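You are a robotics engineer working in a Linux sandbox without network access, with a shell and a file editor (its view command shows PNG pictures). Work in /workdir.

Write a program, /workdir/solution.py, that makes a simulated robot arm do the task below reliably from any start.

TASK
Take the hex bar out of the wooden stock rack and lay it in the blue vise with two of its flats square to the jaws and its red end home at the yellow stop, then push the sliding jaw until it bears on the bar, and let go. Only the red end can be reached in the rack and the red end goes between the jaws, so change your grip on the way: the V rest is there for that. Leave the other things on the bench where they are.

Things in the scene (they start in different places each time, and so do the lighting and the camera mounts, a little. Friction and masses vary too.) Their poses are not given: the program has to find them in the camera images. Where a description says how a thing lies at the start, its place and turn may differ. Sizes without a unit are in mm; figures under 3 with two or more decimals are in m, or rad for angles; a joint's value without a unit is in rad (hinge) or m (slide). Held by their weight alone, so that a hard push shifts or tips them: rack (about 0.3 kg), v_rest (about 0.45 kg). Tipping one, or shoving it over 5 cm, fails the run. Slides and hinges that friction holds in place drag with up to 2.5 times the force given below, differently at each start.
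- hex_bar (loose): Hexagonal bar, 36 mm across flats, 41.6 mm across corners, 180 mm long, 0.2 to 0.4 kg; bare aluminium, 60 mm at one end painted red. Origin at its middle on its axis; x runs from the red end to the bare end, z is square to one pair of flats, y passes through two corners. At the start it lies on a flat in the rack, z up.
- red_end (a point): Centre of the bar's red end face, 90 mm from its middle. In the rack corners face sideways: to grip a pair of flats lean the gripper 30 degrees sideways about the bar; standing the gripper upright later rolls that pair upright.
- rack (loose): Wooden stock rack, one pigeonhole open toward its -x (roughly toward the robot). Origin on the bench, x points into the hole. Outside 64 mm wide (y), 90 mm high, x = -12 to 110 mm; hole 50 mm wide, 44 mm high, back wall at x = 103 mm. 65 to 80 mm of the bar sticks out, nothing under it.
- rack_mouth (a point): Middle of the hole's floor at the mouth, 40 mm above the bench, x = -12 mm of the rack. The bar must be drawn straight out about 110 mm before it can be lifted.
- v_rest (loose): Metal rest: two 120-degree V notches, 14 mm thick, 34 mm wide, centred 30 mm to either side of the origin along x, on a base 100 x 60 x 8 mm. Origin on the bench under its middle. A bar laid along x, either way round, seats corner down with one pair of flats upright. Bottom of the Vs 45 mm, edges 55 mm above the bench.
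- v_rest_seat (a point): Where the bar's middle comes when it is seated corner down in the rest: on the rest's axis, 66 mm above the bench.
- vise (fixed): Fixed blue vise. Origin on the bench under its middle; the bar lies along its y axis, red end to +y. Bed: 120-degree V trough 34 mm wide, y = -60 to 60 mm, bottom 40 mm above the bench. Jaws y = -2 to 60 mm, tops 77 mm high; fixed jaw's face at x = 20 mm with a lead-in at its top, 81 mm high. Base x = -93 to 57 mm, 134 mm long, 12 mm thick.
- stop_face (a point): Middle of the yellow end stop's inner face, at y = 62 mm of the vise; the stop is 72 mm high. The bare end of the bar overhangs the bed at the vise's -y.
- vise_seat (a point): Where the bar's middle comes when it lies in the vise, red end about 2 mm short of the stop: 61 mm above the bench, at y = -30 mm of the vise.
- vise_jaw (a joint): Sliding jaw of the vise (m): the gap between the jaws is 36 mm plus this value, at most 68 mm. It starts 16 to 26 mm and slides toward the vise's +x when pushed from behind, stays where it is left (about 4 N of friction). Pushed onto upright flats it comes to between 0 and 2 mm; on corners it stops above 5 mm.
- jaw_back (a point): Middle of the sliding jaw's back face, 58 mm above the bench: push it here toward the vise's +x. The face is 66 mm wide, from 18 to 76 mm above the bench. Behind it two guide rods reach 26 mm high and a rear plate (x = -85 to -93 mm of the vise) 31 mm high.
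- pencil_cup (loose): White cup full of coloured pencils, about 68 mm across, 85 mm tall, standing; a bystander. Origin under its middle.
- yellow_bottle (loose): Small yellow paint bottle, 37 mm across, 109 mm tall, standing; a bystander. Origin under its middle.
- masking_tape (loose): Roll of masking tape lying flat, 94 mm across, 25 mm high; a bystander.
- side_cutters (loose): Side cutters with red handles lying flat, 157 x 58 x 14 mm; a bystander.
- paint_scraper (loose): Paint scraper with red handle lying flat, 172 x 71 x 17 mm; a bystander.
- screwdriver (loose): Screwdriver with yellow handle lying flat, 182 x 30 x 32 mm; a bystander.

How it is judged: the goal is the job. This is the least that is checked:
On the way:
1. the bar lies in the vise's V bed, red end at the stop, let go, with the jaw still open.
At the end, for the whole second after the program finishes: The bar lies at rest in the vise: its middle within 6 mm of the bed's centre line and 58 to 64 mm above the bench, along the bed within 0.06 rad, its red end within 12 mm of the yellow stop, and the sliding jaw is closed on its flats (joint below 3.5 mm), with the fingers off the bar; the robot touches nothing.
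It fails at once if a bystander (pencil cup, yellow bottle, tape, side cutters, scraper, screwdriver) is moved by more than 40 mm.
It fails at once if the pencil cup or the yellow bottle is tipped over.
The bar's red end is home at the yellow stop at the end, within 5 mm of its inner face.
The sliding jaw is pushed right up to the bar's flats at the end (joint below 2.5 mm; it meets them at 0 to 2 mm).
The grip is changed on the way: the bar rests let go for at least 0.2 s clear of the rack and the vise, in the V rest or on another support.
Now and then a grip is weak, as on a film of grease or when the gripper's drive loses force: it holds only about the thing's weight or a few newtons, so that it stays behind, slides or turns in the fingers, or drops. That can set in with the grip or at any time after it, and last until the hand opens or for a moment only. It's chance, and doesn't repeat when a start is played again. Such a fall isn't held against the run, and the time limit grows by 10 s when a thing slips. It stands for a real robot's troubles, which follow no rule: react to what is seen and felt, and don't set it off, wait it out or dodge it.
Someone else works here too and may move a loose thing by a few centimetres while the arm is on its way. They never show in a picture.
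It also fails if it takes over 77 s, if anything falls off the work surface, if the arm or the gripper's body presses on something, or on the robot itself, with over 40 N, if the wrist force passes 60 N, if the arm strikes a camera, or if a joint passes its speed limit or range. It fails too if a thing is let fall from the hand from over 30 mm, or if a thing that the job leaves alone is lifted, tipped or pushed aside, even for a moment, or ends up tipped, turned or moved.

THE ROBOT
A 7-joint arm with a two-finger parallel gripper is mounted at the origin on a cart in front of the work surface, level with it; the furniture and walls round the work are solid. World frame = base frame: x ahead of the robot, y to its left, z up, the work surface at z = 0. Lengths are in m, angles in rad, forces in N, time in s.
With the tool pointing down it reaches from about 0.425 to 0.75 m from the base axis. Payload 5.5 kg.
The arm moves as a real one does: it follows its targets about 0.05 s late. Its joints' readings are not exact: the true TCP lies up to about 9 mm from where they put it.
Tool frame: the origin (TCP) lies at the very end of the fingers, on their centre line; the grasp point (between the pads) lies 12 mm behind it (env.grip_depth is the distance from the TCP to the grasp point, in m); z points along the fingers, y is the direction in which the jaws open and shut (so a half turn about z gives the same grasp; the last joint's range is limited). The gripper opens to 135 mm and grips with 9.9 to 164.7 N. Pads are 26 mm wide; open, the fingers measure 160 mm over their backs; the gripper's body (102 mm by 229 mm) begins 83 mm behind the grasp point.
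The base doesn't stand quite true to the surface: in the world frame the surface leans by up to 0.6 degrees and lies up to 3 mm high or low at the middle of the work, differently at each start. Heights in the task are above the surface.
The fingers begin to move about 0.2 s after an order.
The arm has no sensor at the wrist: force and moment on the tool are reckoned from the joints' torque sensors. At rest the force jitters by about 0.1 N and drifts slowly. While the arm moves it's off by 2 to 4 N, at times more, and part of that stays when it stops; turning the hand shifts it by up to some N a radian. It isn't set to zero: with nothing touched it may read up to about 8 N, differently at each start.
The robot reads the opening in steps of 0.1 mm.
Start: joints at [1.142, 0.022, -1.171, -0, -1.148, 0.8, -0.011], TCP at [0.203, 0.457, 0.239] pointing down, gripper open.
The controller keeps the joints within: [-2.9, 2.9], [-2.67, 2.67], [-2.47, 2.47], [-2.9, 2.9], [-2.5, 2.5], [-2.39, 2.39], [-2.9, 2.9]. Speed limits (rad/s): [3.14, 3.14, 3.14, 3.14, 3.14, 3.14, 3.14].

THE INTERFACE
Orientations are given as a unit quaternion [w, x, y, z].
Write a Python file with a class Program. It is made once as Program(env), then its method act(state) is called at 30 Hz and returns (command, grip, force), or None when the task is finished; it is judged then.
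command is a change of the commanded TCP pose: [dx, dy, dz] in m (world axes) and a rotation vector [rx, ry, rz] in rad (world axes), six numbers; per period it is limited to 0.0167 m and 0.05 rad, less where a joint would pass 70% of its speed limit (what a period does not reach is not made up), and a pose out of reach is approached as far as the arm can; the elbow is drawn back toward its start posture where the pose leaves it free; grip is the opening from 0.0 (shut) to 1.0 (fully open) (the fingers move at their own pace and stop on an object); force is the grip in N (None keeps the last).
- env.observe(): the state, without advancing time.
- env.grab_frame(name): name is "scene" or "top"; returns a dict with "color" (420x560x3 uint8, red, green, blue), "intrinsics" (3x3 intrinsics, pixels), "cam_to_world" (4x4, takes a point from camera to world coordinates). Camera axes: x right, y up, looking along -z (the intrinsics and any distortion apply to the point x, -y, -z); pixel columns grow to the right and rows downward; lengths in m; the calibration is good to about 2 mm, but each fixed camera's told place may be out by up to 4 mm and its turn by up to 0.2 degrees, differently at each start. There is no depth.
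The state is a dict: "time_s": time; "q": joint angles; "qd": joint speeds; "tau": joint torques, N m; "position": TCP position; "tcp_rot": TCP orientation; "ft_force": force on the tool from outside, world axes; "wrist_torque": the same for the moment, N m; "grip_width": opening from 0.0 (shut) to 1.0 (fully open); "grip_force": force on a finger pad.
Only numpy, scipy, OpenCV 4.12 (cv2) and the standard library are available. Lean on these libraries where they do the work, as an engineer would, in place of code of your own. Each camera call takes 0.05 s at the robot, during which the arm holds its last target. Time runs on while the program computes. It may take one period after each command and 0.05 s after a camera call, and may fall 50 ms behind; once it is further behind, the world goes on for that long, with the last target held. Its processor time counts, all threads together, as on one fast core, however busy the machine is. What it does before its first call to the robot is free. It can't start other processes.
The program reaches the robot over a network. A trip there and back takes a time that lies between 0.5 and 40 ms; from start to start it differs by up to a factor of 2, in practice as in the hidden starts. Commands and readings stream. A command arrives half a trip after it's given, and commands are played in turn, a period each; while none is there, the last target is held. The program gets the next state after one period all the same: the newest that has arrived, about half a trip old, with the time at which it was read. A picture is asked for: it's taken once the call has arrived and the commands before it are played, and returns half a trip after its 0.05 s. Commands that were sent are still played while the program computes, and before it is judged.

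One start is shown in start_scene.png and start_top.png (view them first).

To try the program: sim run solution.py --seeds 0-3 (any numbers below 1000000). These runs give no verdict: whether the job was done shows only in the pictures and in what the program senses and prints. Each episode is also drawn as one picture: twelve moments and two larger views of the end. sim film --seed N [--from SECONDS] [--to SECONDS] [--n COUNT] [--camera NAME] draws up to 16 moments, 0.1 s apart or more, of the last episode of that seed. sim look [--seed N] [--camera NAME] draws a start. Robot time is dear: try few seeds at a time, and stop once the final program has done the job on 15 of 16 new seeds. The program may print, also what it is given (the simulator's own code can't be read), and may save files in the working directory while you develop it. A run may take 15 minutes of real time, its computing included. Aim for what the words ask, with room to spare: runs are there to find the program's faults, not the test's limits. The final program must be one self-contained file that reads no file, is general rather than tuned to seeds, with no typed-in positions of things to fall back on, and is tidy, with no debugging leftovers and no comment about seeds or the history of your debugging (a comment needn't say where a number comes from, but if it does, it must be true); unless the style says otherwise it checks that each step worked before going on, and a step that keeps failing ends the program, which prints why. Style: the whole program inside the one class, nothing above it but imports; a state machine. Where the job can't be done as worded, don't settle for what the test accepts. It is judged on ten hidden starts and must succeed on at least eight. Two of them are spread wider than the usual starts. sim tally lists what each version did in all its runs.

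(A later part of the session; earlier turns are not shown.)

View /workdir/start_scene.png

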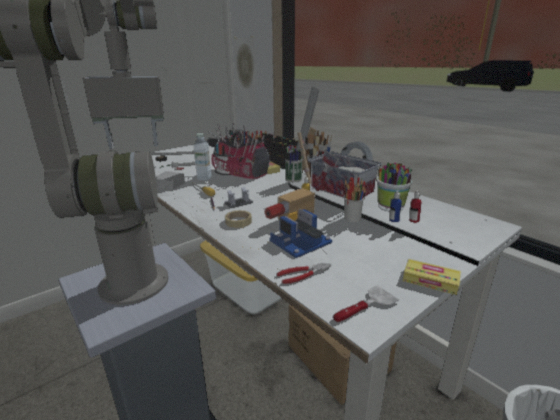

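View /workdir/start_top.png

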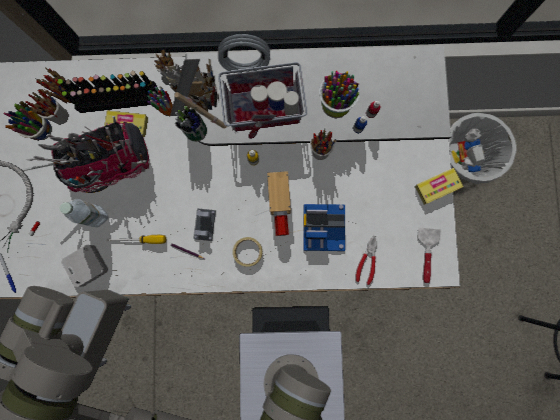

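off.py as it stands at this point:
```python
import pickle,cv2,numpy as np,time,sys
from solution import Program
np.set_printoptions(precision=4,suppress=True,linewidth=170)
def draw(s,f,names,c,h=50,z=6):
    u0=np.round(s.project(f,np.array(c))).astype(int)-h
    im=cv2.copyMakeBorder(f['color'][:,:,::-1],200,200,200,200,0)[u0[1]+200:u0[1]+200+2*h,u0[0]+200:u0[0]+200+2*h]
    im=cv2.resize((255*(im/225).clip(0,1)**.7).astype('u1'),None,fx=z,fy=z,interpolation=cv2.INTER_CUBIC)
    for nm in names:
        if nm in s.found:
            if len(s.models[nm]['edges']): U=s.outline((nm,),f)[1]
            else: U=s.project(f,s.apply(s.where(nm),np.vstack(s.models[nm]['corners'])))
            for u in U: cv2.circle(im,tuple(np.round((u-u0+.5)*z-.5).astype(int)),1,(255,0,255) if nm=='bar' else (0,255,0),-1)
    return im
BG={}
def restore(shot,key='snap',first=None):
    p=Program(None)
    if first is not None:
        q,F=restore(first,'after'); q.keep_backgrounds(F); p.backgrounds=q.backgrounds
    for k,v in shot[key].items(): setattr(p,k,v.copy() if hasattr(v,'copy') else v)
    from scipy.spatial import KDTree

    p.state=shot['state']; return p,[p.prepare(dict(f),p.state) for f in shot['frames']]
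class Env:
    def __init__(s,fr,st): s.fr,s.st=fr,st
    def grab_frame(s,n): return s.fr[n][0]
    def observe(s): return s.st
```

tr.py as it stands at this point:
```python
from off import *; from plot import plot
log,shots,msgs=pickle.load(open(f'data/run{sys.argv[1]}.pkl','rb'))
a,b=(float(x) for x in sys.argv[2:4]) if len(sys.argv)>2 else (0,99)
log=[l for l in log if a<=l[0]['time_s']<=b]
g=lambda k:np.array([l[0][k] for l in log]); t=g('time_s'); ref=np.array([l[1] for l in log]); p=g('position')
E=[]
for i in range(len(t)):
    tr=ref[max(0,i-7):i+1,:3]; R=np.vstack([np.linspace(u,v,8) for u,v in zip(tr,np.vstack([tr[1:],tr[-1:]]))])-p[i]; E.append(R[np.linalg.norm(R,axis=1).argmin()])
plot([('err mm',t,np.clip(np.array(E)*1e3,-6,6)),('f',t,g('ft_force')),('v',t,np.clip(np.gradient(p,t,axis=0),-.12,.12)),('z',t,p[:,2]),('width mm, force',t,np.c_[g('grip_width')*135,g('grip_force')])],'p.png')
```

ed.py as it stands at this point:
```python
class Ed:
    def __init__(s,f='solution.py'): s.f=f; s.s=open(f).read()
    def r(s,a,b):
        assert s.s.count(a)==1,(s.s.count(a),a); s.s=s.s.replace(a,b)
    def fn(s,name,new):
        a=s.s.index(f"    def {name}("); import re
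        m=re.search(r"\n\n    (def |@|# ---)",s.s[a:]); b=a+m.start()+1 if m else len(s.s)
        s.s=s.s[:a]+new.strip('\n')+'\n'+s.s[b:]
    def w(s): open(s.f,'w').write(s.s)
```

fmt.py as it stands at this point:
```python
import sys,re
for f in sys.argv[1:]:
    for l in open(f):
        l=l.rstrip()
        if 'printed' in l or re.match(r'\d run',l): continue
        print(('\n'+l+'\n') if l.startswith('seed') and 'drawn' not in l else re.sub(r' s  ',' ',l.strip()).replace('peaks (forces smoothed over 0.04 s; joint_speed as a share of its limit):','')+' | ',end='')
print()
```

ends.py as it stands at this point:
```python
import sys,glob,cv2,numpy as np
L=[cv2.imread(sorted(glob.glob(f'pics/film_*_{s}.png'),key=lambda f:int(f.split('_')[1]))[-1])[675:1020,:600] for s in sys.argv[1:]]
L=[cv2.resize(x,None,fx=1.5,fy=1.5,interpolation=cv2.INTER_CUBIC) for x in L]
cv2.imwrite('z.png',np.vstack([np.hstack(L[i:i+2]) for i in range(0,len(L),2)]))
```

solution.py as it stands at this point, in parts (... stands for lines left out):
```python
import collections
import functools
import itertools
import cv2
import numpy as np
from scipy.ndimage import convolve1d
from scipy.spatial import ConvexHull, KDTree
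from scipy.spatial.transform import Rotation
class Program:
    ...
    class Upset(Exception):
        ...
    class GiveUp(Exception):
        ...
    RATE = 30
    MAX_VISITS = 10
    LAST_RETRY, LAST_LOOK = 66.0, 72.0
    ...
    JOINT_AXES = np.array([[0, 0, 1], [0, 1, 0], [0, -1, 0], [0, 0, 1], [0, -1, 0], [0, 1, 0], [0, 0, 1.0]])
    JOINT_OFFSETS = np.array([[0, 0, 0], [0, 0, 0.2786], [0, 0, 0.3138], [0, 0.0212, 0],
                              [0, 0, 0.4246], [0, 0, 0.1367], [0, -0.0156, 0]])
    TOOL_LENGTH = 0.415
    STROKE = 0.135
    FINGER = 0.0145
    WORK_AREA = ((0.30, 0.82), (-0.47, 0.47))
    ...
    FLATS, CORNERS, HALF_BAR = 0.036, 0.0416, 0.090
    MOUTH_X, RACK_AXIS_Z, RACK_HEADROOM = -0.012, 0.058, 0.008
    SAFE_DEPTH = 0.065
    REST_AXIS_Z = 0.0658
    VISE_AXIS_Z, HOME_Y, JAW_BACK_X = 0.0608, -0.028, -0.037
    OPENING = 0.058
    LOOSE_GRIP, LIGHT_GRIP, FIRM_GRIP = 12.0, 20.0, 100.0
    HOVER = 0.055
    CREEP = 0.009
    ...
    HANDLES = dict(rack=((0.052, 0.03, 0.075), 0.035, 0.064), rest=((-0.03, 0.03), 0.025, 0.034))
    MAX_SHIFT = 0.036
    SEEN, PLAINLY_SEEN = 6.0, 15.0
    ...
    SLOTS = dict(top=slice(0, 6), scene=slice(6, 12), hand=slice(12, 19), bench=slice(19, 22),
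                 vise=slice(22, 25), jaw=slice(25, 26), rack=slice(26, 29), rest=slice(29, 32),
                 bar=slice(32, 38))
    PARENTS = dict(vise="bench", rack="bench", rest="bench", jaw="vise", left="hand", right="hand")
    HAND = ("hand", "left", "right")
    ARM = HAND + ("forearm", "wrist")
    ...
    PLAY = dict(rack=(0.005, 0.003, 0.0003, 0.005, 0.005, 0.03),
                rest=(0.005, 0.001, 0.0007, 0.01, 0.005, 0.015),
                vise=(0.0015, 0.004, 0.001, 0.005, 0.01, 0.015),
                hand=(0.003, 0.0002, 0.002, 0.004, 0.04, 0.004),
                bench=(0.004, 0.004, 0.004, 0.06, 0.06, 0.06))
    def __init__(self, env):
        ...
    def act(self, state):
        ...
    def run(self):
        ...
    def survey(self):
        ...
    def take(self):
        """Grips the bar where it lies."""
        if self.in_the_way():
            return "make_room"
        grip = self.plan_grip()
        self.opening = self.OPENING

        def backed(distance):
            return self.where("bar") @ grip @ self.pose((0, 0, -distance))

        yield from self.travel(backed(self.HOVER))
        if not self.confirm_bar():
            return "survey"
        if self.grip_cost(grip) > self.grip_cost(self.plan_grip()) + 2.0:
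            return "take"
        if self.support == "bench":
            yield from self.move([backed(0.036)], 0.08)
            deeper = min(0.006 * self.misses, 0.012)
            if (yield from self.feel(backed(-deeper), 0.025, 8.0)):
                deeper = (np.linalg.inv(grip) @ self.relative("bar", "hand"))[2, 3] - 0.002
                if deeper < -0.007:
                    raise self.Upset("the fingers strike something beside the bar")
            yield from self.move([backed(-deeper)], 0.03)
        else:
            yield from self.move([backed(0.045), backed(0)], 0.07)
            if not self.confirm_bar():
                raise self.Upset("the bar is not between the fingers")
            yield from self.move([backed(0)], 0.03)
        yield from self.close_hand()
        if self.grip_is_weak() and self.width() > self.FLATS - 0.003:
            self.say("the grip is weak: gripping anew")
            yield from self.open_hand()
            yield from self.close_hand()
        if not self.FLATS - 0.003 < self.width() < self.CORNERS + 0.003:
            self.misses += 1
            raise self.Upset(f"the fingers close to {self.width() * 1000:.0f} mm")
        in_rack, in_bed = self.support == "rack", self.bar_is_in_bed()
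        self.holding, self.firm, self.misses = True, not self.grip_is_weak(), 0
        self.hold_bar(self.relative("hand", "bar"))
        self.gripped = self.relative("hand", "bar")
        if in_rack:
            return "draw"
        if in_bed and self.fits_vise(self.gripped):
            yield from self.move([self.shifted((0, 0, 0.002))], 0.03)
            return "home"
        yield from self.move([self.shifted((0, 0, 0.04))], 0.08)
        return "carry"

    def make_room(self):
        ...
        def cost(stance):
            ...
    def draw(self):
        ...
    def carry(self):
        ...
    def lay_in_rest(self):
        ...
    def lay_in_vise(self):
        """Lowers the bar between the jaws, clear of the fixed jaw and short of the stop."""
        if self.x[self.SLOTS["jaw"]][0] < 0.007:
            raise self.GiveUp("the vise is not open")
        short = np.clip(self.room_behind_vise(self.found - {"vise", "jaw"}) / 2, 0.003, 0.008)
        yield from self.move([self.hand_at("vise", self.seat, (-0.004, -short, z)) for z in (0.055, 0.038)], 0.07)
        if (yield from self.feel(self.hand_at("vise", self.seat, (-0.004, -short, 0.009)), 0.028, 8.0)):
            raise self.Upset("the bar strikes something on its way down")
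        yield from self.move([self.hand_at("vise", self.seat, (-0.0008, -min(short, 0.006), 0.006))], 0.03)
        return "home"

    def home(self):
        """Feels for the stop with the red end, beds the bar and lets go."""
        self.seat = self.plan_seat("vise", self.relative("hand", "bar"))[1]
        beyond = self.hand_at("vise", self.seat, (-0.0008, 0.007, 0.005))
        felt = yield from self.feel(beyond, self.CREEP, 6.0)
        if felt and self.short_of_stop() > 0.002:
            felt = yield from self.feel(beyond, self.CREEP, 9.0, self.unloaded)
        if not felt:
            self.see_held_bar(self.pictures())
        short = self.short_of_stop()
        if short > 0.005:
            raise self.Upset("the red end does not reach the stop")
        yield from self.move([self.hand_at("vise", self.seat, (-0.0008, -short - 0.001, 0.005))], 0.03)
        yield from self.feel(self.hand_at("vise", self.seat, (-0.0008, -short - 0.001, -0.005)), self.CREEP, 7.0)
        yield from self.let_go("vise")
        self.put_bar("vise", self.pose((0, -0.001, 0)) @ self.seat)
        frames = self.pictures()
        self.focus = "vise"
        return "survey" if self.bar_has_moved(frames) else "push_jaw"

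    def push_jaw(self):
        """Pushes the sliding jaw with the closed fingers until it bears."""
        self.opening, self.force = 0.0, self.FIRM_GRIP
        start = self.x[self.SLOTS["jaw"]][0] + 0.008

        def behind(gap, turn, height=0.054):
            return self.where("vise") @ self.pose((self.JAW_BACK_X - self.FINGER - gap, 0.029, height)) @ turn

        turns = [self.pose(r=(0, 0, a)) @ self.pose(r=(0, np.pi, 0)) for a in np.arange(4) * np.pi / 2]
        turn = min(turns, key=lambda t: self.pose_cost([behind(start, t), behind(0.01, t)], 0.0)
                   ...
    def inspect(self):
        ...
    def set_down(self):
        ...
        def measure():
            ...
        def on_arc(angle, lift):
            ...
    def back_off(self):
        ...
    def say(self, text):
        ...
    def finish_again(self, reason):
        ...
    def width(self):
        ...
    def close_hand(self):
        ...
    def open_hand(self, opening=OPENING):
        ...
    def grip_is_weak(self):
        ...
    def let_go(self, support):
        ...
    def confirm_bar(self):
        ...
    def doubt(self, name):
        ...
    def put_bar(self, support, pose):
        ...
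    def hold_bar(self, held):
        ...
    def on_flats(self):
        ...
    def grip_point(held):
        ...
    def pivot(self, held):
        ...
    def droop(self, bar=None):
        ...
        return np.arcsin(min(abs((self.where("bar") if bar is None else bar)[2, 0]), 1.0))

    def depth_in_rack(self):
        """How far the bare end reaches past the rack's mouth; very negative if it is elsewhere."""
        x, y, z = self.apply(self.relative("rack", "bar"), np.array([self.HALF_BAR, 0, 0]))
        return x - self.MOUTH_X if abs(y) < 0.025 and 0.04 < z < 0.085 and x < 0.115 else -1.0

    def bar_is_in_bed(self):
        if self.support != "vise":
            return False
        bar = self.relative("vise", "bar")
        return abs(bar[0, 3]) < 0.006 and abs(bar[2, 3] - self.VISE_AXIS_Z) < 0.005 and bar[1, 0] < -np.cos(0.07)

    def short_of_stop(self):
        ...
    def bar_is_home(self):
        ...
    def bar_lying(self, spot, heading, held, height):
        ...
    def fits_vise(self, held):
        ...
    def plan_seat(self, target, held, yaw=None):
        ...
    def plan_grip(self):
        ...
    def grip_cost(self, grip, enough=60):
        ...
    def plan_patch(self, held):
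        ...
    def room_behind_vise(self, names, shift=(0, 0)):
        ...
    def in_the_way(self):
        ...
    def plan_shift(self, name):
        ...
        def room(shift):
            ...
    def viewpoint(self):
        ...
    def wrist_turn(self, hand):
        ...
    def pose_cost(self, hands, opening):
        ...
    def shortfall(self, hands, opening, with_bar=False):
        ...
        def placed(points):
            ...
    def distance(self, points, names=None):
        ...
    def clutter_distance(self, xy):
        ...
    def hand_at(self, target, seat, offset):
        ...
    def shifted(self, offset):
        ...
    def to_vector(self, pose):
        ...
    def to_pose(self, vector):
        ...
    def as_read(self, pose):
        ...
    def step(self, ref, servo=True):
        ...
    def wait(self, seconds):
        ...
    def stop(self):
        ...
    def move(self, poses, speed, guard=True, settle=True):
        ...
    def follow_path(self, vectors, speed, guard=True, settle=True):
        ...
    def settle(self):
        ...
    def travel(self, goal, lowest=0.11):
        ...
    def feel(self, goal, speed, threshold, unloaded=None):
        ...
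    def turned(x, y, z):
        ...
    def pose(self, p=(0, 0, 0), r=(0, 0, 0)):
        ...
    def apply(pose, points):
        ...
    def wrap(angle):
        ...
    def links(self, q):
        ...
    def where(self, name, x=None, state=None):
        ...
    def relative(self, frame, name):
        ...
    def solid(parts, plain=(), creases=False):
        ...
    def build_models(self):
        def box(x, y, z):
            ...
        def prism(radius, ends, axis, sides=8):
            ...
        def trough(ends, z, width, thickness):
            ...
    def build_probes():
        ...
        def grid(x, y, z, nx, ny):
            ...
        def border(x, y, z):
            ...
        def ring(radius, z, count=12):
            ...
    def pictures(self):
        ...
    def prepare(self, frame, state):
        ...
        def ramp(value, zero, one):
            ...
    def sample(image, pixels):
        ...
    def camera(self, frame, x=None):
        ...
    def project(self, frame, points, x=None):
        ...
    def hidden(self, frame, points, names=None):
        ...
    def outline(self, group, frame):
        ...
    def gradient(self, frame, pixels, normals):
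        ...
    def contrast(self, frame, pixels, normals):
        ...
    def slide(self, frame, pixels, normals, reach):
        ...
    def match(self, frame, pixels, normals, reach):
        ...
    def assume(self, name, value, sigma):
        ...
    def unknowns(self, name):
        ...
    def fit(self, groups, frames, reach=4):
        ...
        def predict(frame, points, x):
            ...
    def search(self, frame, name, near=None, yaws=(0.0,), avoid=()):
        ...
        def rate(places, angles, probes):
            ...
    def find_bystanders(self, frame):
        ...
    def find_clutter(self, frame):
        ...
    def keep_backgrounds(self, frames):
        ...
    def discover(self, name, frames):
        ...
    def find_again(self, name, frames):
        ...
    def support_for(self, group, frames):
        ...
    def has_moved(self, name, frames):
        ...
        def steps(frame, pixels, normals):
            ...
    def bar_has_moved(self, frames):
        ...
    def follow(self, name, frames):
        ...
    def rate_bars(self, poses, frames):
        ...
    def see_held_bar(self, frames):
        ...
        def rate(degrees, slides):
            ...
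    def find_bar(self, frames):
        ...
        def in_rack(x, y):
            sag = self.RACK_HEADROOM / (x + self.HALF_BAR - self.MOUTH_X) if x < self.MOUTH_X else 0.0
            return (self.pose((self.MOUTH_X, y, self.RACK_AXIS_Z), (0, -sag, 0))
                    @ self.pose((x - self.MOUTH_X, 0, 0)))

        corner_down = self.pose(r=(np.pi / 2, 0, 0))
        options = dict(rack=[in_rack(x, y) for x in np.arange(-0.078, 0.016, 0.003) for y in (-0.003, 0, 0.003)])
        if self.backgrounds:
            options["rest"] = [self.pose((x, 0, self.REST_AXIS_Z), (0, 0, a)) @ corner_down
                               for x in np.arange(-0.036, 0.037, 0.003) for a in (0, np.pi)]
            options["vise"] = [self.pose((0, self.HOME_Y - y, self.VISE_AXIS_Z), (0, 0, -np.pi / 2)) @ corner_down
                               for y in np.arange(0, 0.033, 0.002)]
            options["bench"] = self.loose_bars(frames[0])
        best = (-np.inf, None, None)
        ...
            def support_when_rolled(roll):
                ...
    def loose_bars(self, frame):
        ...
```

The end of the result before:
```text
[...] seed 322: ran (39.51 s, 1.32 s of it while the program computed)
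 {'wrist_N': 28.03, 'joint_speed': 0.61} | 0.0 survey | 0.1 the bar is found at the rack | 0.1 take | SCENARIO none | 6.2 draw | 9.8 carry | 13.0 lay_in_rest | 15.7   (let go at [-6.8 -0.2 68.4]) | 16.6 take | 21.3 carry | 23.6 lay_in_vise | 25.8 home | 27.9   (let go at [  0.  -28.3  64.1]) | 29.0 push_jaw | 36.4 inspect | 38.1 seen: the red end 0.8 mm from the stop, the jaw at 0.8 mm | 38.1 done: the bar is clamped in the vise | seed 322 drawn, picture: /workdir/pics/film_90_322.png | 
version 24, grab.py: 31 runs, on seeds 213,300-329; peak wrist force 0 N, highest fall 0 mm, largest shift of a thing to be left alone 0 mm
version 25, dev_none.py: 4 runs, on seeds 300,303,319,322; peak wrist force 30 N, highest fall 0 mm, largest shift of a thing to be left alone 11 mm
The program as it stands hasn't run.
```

```bash
cd /workdir && export OMP_NUM_THREADS=1; cat > t20.py <<'E'
from off import *
L=[]
for sd in(303,322,319):
    log,shots,msgs=pickle.load(open(f'data/run{sd}.pkl','rb')); R=[]
    for sh in(shots[0],shots[-2],shots[-1]):
        p,F=restore(sh,'after'); R.append(draw(p,F[0 if sh is not shots[-2] else 1],[],p.apply(p.where('vise'),np.array([0,-.04,.06])),56,4))
    L.append(np.hstack(R)); print(sd,[ (s['msg'],round(s['state']['time_s'],1)) for s in shots[-4:]])
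cv2.imwrite('z.png',np.vstack(L))
E
python3 t20.py; python3 tr.py 303 30 34.5
```

View /workdir/z.png

View /workdir/p.png

```text
303 [('carry', 27.5), ('carry', 29.7), ('home', 34.7), ('inspect', 43.7)]
322 [('carry', 21.5), ('carry', 23.6), ('home', 29.0), ('inspect', 38.1)]
319 [('carry', 19.7), ('carry', 22.2), ('home', 27.9), ('inspect', 36.0)]
```

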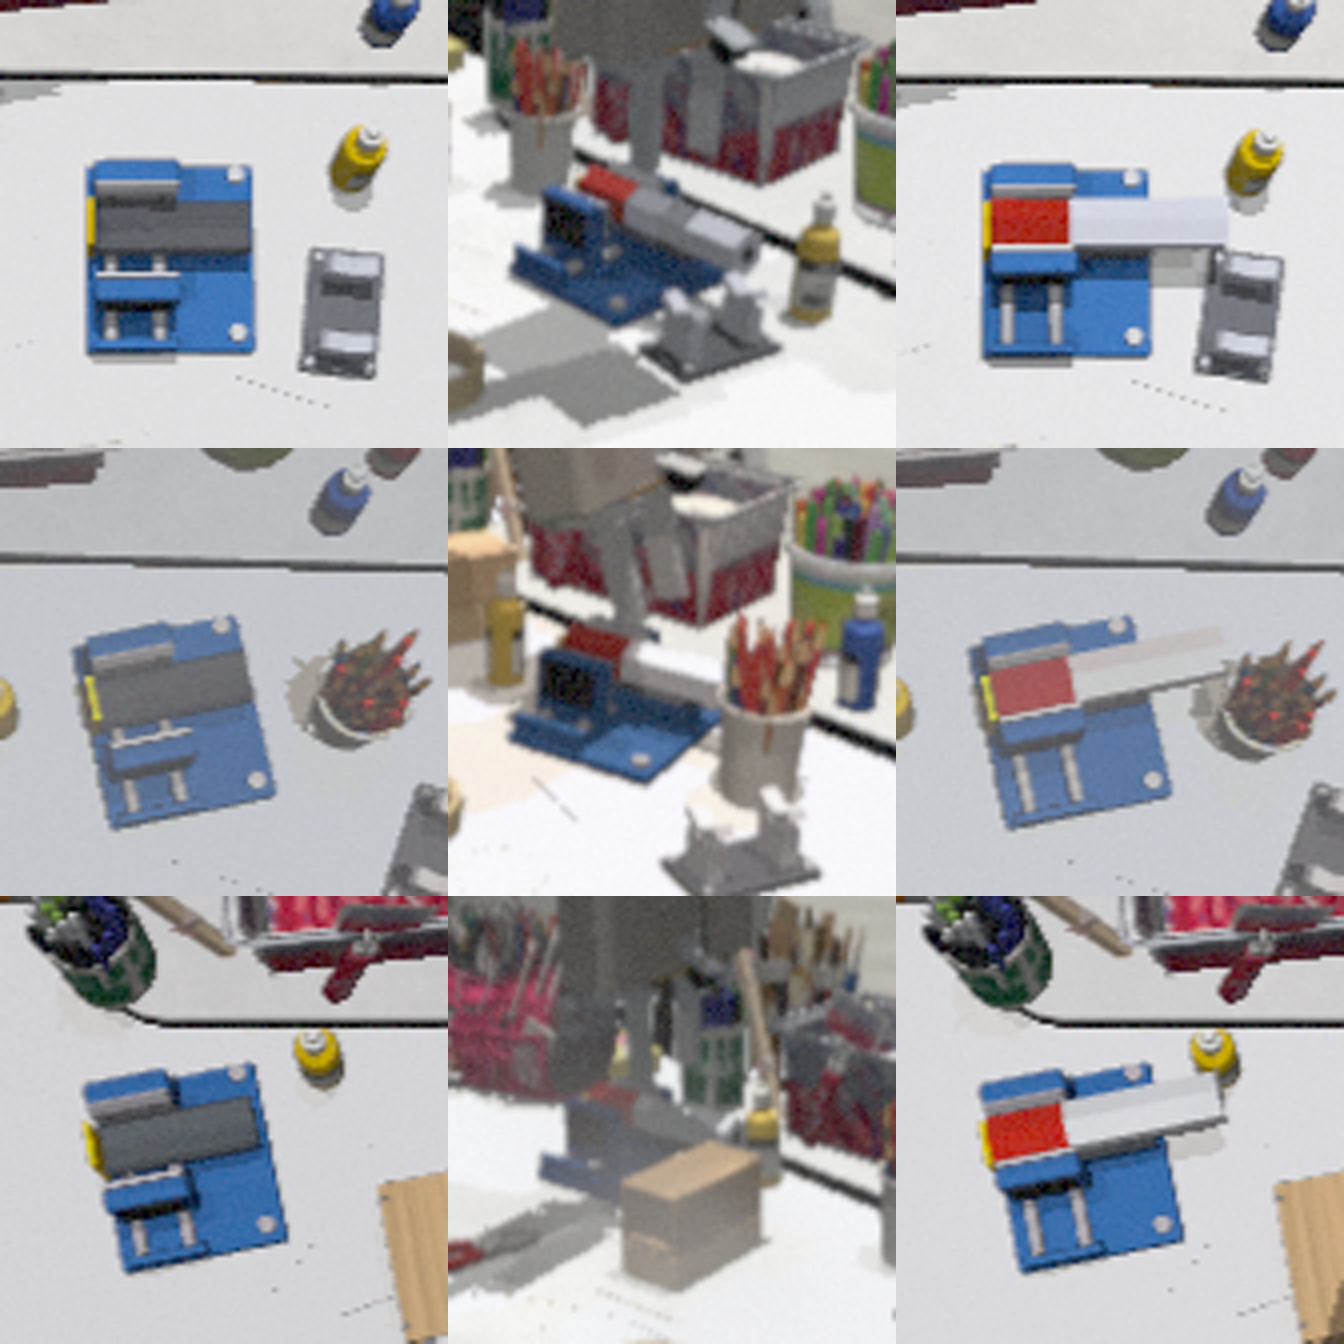

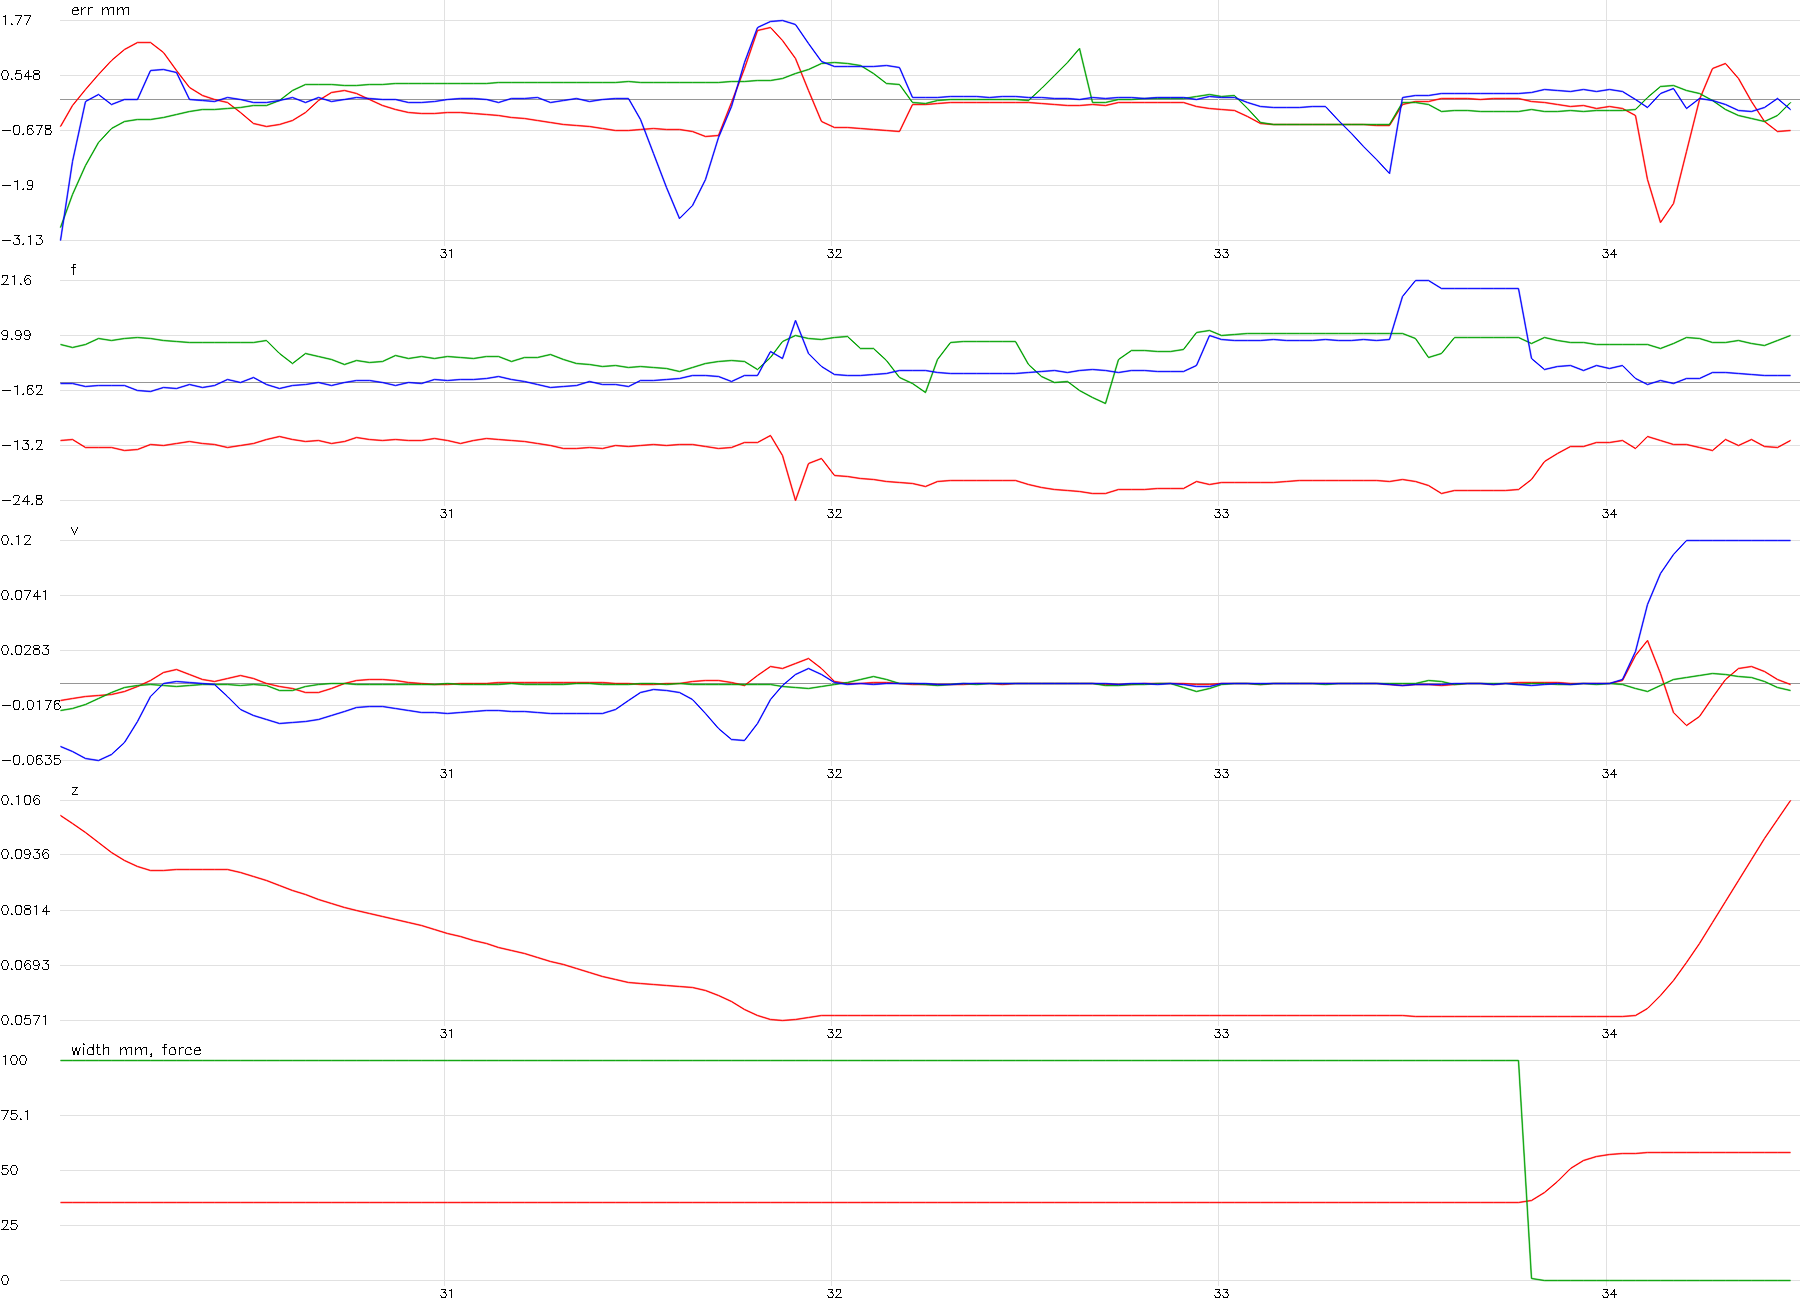

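```bash
cd /workdir && export OMP_NUM_THREADS=1; cp solution.py v9.py; python3 - <<'E'
from ed import Ed
e=Ed()
e.r('''        yield from self.move([self.hand_at("vise", self.seat, (-0.0008, -min(short, 0.006), 0.006))], 0.03)
''','')
e.fn('home','''
    def home(self):
        """Feels for the stop with the red end, clear of bed and jaws, then beds the bar and lets go."""
        self.seat = self.plan_seat("vise", self.relative("hand", "bar"))[1]

        def afloat(y):
            return self.hand_at("vise", self.seat, (-0.0035, y, 0.0075))

        yield from self.move([afloat(-np.clip(self.short_of_stop(), 0.003, 0.02))], 0.03)
        felt = yield from self.feel(afloat(0.007), self.CREEP, 6.0)
        if felt and self.short_of_stop() > 0.002:
            felt = yield from self.feel(afloat(0.007), self.CREEP, 9.0, self.unloaded)
        if not felt:
            self.see_held_bar(self.pictures())
        short = self.short_of_stop()
        if short > 0.005:
            raise self.Upset("the red end does not reach the stop")
        yield from self.move([afloat(-short - 0.001)], 0.03)
        yield from self.feel(self.hand_at("vise", self.seat, (0.0005, -short - 0.001, -0.005)), self.CREEP, 7.0)
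        yield from self.let_go("vise")
        self.put_bar("vise", self.pose((0, -0.001, 0)) @ self.seat)
        frames = self.pictures()
        self.focus = "vise"
        return "survey" if self.bar_has_moved(frames) else "push_jaw"
''')
e.r('''            yield from self.move([self.shifted((0, 0, 0.002))], 0.03)
''','''            yield from self.move([self.shifted((0, 0, 0.004))], 0.03)
''')
e.w()
E
cat > t21.py <<'E'
from off import *
for sd in(300,303,319,322,110,111,112,113):
    log,shots,msgs=pickle.load(open(f'data/run{sd}.pkl','rb')); o=[]
    for d in(-.007,-.005,-.003,0,.003,.005,.007):
        p,F=restore(shots[-1],'snap',shots[0]); p.put_bar('vise',p.pose((0,d,0))@p.relative('vise','bar')); p.fit([("vise","jaw","bar")],F,reach=1)
        o.append('%.1f%s'%(p.short_of_stop()*1e3,'!' if p.bar_has_moved(F) else ''))
    p,F=restore(shots[-1],'snap',shots[0]); t=time.time(); r=p.find_bar(F); print(sd,o,r,p.support,'%.1f'%(p.short_of_stop()*1e3),time.time()-t)
E
python3 t21.py
```

```text
300 ['2.3', '1.9', '2.0', '1.9', '1.9', '1.8', '1.4'] True vise 2.0 0.709963321685791
303 ['0.4', '0.3', '0.2', '0.3', '0.0', '-0.0', '-0.1'] True vise 0.5 0.42310237884521484
319 ['0.5', '0.3', '0.2', '0.1', '-0.3', '-0.4', '-0.8'] True bench 0.1 0.525367021560669
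322 ['1.5', '1.4', '1.1', '0.8', '0.8', '0.6', '-2.7'] True bench -4.5 0.7499217987060547
110 ['0.9', '0.8', '0.8', '0.6', '0.5', '0.4', '0.1'] True vise 0.6 0.3963901996612549
111 ['0.8', '0.7', '0.7', '0.7', '0.5', '0.5', '0.3'] True vise 0.8 0.501326322555542
112 ['0.4', '0.3', '0.3', '0.1', '-0.0', '-0.1', '-0.1'] True vise -0.3 0.5728044509887695
113 ['1.3', '1.2', '1.2', '1.0', '0.9', '0.9', '0.1'] True vise 1.0 0.4297201633453369
```

```bash
cd /workdir && export OMP_NUM_THREADS=1; python3 - <<'E'
from ed import Ed
e=Ed()
e.r('''            options["vise"] = [self.pose((0, self.HOME_Y - y, self.VISE_AXIS_Z), (0, 0, -np.pi / 2)) @ corner_down
                               for y in np.arange(0, 0.033, 0.002)]
            options["bench"] = self.loose_bars(frames[0])
''','''            options["vise"] = [self.pose((x, self.HOME_Y - y, self.VISE_AXIS_Z), (0, 0, -np.pi / 2)) @ corner_down
                               for x in (0, 0.002) for y in np.arange(0, 0.033, 0.002)]
            to_vise = self.relative("vise", "bench")
            options["bench"] = [p for p in self.loose_bars(frames[0]) if not self.lies_in_bed(to_vise @ p, 1.6)]
''')
e.fn('bar_is_in_bed','''
    def lies_in_bed(self, bar, slack=1.0):
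        """Whether a pose in the vise's frame is along the bed, red end toward the stop."""
        return (abs(bar[0, 3]) < 0.006 * slack and abs(bar[2, 3] - self.VISE_AXIS_Z) < 0.005 * slack
                and bar[1, 0] < -np.cos(0.07 * slack) and abs(bar[1, 3] - self.HOME_Y) < 0.035)

    def bar_is_in_bed(self):
        return self.support == "vise" and self.lies_in_bed(self.relative("vise", "bar"))
''')
e.w()
E
python3 t21.py | sed 's/\[.*\]//'; awk 'length>120{print FILENAME": "FNR": "$0}' solution.py
for s in 400 401 402 403; do sim run solution.py --seeds $s > f_$s.txt 2>&1 & done; wait; python3 fmt.py f_40[0-3].txt; sim tally | tail -1
```

```text
300  True vise 1.9 0.679715633392334
303  True vise 0.3 0.45491766929626465
319  True bench 0.1 0.5804033279418945
322  True vise 0.7 0.533311128616333
110  True vise 0.5 0.6313962936401367
111  True vise 0.8 0.41716504096984863
112  True vise -0.3 0.534651517868042
113  True vise 0.8 0.4449431896209717

seed 400: ran (39.82 s, 1.16 s of it while the program computed)
 {'wrist_N': 26.6, 'joint_speed': 0.45} | 0.0 survey | 0.1 the bar is found at the rack | 0.1 take | 6.9 draw | 10.3 carry | 12.8 lay_in_rest | 16.6 take | 21.3 carry | 24.2 lay_in_vise | 26.4 home | 30.5 push_jaw | 36.6 inspect | 38.5 seen: the red end 0.4 mm from the stop, the jaw at 1.0 mm | 38.5 done: the bar is clamped in the vise | seed 400 drawn, picture: /workdir/pics/film_91_400.png | 
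seed 401: ran (36.73 s, 1.1 s of it while the program computed)
 {'wrist_N': 27.35, 'joint_speed': 0.36} | 0.0 survey | 0.1 the bar is found at the rack | 0.1 take | 5.0 draw | 8.4 carry | 10.9 lay_in_rest | 14.6 take | 18.7 carry | 21.1 lay_in_vise | 23.2 home | 27.6 push_jaw | 33.6 inspect | 35.4 seen: the red end 1.1 mm from the stop, the jaw at 0.8 mm | 35.4 done: the bar is clamped in the vise | seed 401 drawn, picture: /workdir/pics/film_93_401.png | 
seed 402: ran (38.14 s, 1.27 s of it while the program computed)
 {'wrist_N': 27.4, 'joint_speed': 0.5} | 0.0 survey | 0.1 the bar is found at the rack | 0.1 take | 5.8 draw | 8.9 carry | 11.4 lay_in_rest | 15.1 take | 19.3 carry | 22.6 lay_in_vise | 24.5 home | 28.6 push_jaw | 34.7 inspect | 36.8 seen: the red end 0.0 mm from the stop, the jaw at 1.0 mm | 36.8 done: the bar is clamped in the vise | seed 402 drawn, picture: /workdir/pics/film_94_402.png | 
seed 403: ran (40.69 s, 1.34 s of it while the program computed)
 {'wrist_N': 31.7, 'joint_speed': 0.36} | 0.0 survey | 0.1 the bar is found at the rack | 0.1 take | 5.7 draw | 9.0 carry | 12.9 the bar has turned 5 degrees and slid 0 mm in the hand | 12.9 carry | 13.8 lay_in_rest | 17.5 take | 22.1 carry | 24.6 lay_in_vise | 26.5 home | 30.6 push_jaw | 38.0 inspect | 39.4 seen: the red end 0.9 mm from the stop, the jaw at 0.0 mm | 39.4 done: the bar is clamped in the vise | seed 403 drawn, picture: /workdir/pics/film_92_403.png | 
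version 26, solution.py as it stands: 4 runs, on seeds 400-403; peak wrist force 32 N, highest fall 0 mm, largest shift of a thing to be left alone 4 mm
```

```bash
cd /workdir && for g in "404 405 406 407" "408 409 410 411"; do for s in $g; do sim run solution.py --seeds $s > f_$s.txt 2>&1 & done; wait; done; python3 fmt.py f_40[4-9].txt f_41?.txt; sim tally | tail -1
```

```text

seed 404: ran (38.08 s, 1.29 s of it while the program computed)
 {'wrist_N': 30.54, 'joint_speed': 0.47} | 0.0 survey | 0.1 the bar is found at the rack | 0.1 take | 7.1 draw | 10.6 carry | 13.2 lay_in_rest | 17.1 take | 21.3 carry | 23.1 lay_in_vise | 25.2 home | 29.0 push_jaw | 35.2 inspect | 36.8 seen: the red end 1.9 mm from the stop, the jaw at 0.0 mm | 36.8 done: the bar is clamped in the vise | seed 404 drawn, picture: /workdir/pics/film_98_404.png | 
seed 405: ran (51.72 s, 1.68 s of it while the program computed)
 {'wrist_N': 28.96, 'joint_speed': 0.68} | 0.0 survey | 0.1 the bar is found at the rack | 0.1 take | 5.7 draw | 8.8 carry | 8.9 the bar has turned 22 degrees and slid 5 mm in the hand | 8.9 set_down | 14.5 survey | 16.1 the bar is found at the bench | 16.1 take | 22.5 carry | 26.1 lay_in_rest | 29.2 take | 34.4 carry | 36.8 lay_in_vise | 38.7 home | 42.7 push_jaw | 48.7 inspect | 50.4 seen: the red end 0.9 mm from the stop, the jaw at 1.0 mm | 50.4 done: the bar is clamped in the vise | seed 405 drawn, picture: /workdir/pics/film_95_405.png | 
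seed 406: ran (39.95 s, 1.12 s of it while the program computed)
 {'wrist_N': 30.32, 'joint_speed': 0.54} | 0.0 survey | 0.1 the bar is found at the rack | 0.1 take | 6.8 draw | 10.1 carry | 12.3 lay_in_rest | 16.1 take | 20.5 carry | 23.1 lay_in_vise | 25.0 home | 29.0 push_jaw | 36.7 inspect | 38.6 seen: the red end 0.0 mm from the stop, the jaw at 0.0 mm | 38.6 done: the bar is clamped in the vise | seed 406 drawn, picture: /workdir/pics/film_97_406.png | 
seed 407: ran (40.14 s, 1.27 s of it while the program computed)
 {'wrist_N': 27.7, 'joint_speed': 0.37} | 0.0 survey | 0.1 the bar is found at the rack | 0.1 take | 7.0 draw | 10.0 carry | 13.3 lay_in_rest | 17.1 take | 21.3 carry | 23.6 lay_in_vise | 25.6 home | 29.9 push_jaw | 37.3 inspect | 38.8 seen: the red end 0.5 mm from the stop, the jaw at 0.0 mm | 38.8 done: the bar is clamped in the vise | seed 407 drawn, picture: /workdir/pics/film_96_407.png | 
seed 408: ran (37.94 s, 1.23 s of it while the program computed)
 {'wrist_N': 26.47, 'joint_speed': 0.39} | 0.0 survey | 0.1 the bar is found at the rack | 0.1 take | 5.6 draw | 8.7 carry | 10.8 lay_in_rest | 14.5 take | 18.6 carry | 21.2 lay_in_vise | 23.4 home | 27.1 push_jaw | 34.8 inspect | 36.6 seen: the red end 0.4 mm from the stop, the jaw at 0.8 mm | 36.6 done: the bar is clamped in the vise | seed 408 drawn, picture: /workdir/pics/film_102_408.png | 
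seed 409: ran (39.33 s, 1.09 s of it while the program computed)
 {'wrist_N': 30.14, 'joint_speed': 0.44} | 0.0 survey | 0.1 the bar is found at the rack | 0.1 take | 6.7 draw | 10.1 carry | 12.4 lay_in_rest | 16.2 take | 20.3 carry | 22.9 lay_in_vise | 24.8 home | 28.5 push_jaw | 36.2 inspect | 38.0 seen: the red end 0.0 mm from the stop, the jaw at 1.0 mm | 38.0 done: the bar is clamped in the vise | seed 409 drawn, picture: /workdir/pics/film_100_409.png | 
seed 410: ran (37.67 s, 1.19 s of it while the program computed)
 {'wrist_N': 33.23, 'joint_speed': 0.44} | 0.0 survey | 0.1 the bar is found at the rack | 0.1 take | 5.2 draw | 8.4 carry | 11.5 lay_in_rest | 15.0 take | 19.2 carry | 21.7 lay_in_vise | 23.6 home | 27.3 push_jaw | 34.9 inspect | 36.4 seen: the red end 0.7 mm from the stop, the jaw at 0.0 mm | 36.4 done: the bar is clamped in the vise | seed 410 drawn, picture: /workdir/pics/film_99_410.png | 
seed 411: ran (36.32 s, 1.21 s of it while the program computed)
 {'wrist_N': 28.78, 'joint_speed': 0.55} | 0.0 survey | 0.1 the bar is found at the rack | 0.1 take | 5.2 draw | 8.8 carry | 10.9 lay_in_rest | 14.6 take | 18.8 carry | 21.8 lay_in_vise | 23.8 home | 27.5 push_jaw | 33.4 inspect | 35.0 seen: the red end 0.5 mm from the stop, the jaw at 1.5 mm | 35.0 done: the bar is clamped in the vise | seed 411 drawn, picture: /workdir/pics/film_101_411.png | 
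version 26, solution.py as it stands: 12 runs, on seeds 400-411; peak wrist force 33 N, highest fall 0 mm, largest shift of a thing to be left alone 4 mm
```

```bash
cd /workdir && for s in 412 413 414 415; do sim run solution.py --seeds $s > f_$s.txt 2>&1 & done; wait; python3 fmt.py f_41[2-5].txt; sim tally | tail -1; grep -h 'seen:' f_4*.txt | awk '{print $7, $(NF-1)}' | sort -n | tr '\n' ';'
python3 - <<'E'
import glob,cv2,numpy as np
L=[]
for s in range(400,416):
    f=glob.glob(f'pics/film_*_{s}.png')
    if not f: L.append(np.zeros((264,456,3),'u1')); continue
    im=cv2.imread(f[0])[675+110:675+330,110:490]; im=cv2.resize(im,None,fx=1.2,fy=1.2,interpolation=cv2.INTER_CUBIC); cv2.putText(im,str(s),(4,258),0,.6,(255,0,0),2); L.append(im)
cv2.imwrite('z.png',np.vstack([np.hstack(L[i:i+4]) for i in range(0,16,4)]))
E
echo; grep -n -i 'seed\|debug\|todo\|open(\|print(' solution.py; sed -n 1,12p solution.py
```

View /workdir/z.png

```text

seed 412: ran (46.83 s, 1.06 s of it while the program computed)
 {'wrist_N': 29.82, 'joint_speed': 0.52} | 0.0 survey | 0.1 the bar is found at the rack | 0.1 take | 5.4 draw | 8.5 carry | 11.1 lay_in_rest | 14.8 take | 14.8 make_room | 14.8 the rack is in the bar's way: sliding it 16 mm | 21.2 take | 26.6 carry | 29.5 lay_in_vise | 31.4 home | 35.9 push_jaw | 43.5 inspect | 45.4 seen: the red end 0.3 mm from the stop, the jaw at 0.6 mm | 45.4 done: the bar is clamped in the vise | seed 412 drawn, picture: /workdir/pics/film_103_412.png | 
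seed 413: ran (40.02 s, 1.1 s of it while the program computed)
 {'wrist_N': 32.99, 'joint_speed': 0.53} | 0.0 survey | 0.1 the bar is found at the rack | 0.1 take | 6.4 the grip is weak: gripping anew | 7.8 draw | 10.9 carry | 12.6 lay_in_rest | 16.3 take | 20.5 carry | 23.8 lay_in_vise | 25.9 home | 29.4 push_jaw | 36.8 inspect | 38.7 seen: the red end 0.2 mm from the stop, the jaw at 1.2 mm | 38.7 done: the bar is clamped in the vise | seed 413 drawn, picture: /workdir/pics/film_106_413.png | 
seed 414: ran (43.32 s, 1.32 s of it while the program computed)
 {'wrist_N': 31.51, 'joint_speed': 0.56} | 0.0 survey | 0.1 the bar is found at the rack | 0.1 take | 6.0 draw | 9.4 carry | 11.6 lay_in_rest | 15.3 take | 15.3 make_room | 15.3 the rack is in the bar's way: sliding it 12 mm | 21.0 take | 25.9 carry | 28.3 lay_in_vise | 30.3 home | 34.0 push_jaw | 40.3 inspect | 42.0 seen: the red end 0.5 mm from the stop, the jaw at 0.0 mm | 42.0 done: the bar is clamped in the vise | seed 414 drawn, picture: /workdir/pics/film_105_414.png | 
seed 415: ran (38.55 s, 1.24 s of it while the program computed)
 {'wrist_N': 28.25, 'joint_speed': 0.5} | 0.0 survey | 0.1 the bar is found at the rack | 0.1 take | 5.3 draw | 8.4 carry | 11.2 lay_in_rest | 15.1 take | 19.5 carry | 21.7 lay_in_vise | 23.6 home | 28.1 push_jaw | 35.6 inspect | 37.2 seen: the red end 0.8 mm from the stop, the jaw at 0.0 mm | 37.2 done: the bar is clamped in the vise | seed 415 drawn, picture: /workdir/pics/film_104_415.png | 
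version 26, solution.py as it stands: 16 runs, on seeds 400-415; peak wrist force 33 N, highest fall 0 mm, largest shift of a thing to be left alone 18 mm
0.0 0.0;0.0 1.0;0.0 1.0;0.2 1.2;0.3 0.6;0.4 0.8;0.4 1.0;0.5 0.0;0.5 0.0;0.5 1.5;0.7 0.0;0.8 0.0;0.9 0.0;0.9 1.0;1.1 0.8;1.9 0.0;
458:        print(f"{self.state['time_s']:5.1f} s  {text}")
import collections
import functools
import itertools

import cv2
import numpy as np
from scipy.ndimage import convolve1d
from scipy.spatial import ConvexHull, KDTree
from scipy.spatial.transform import Rotation


class Program:
```

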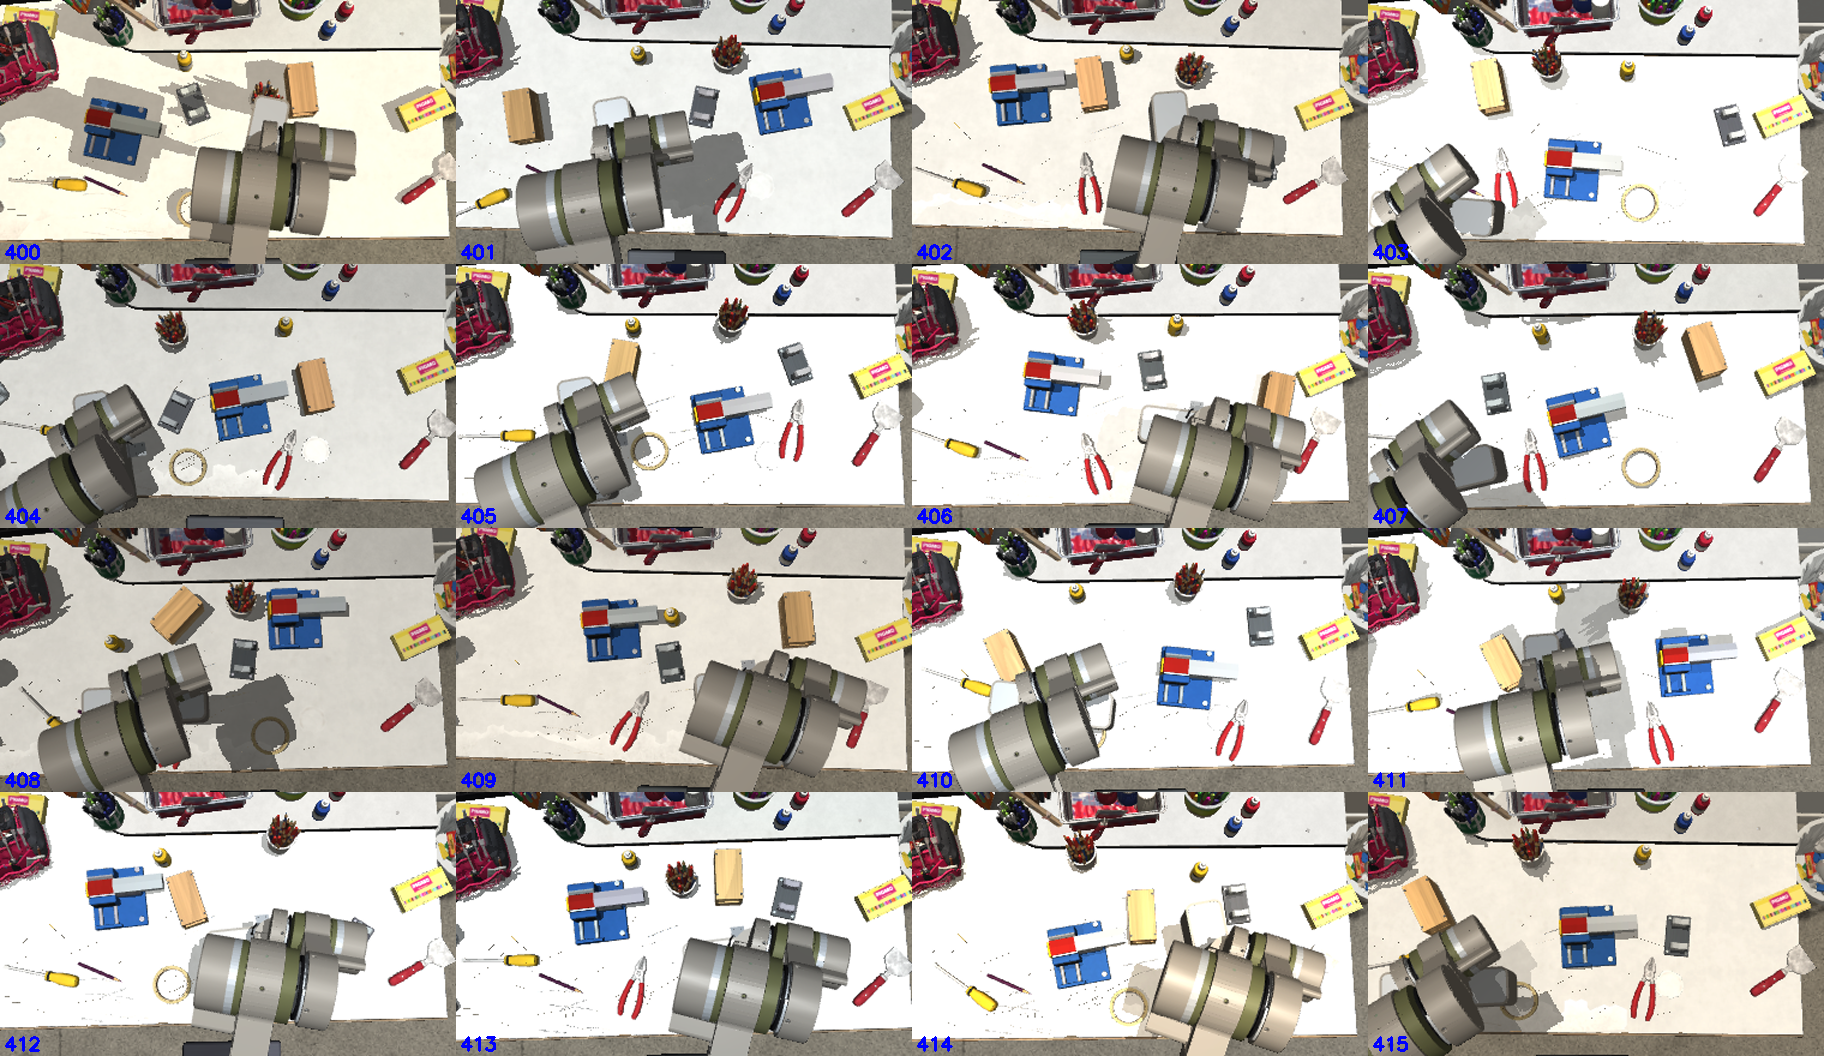

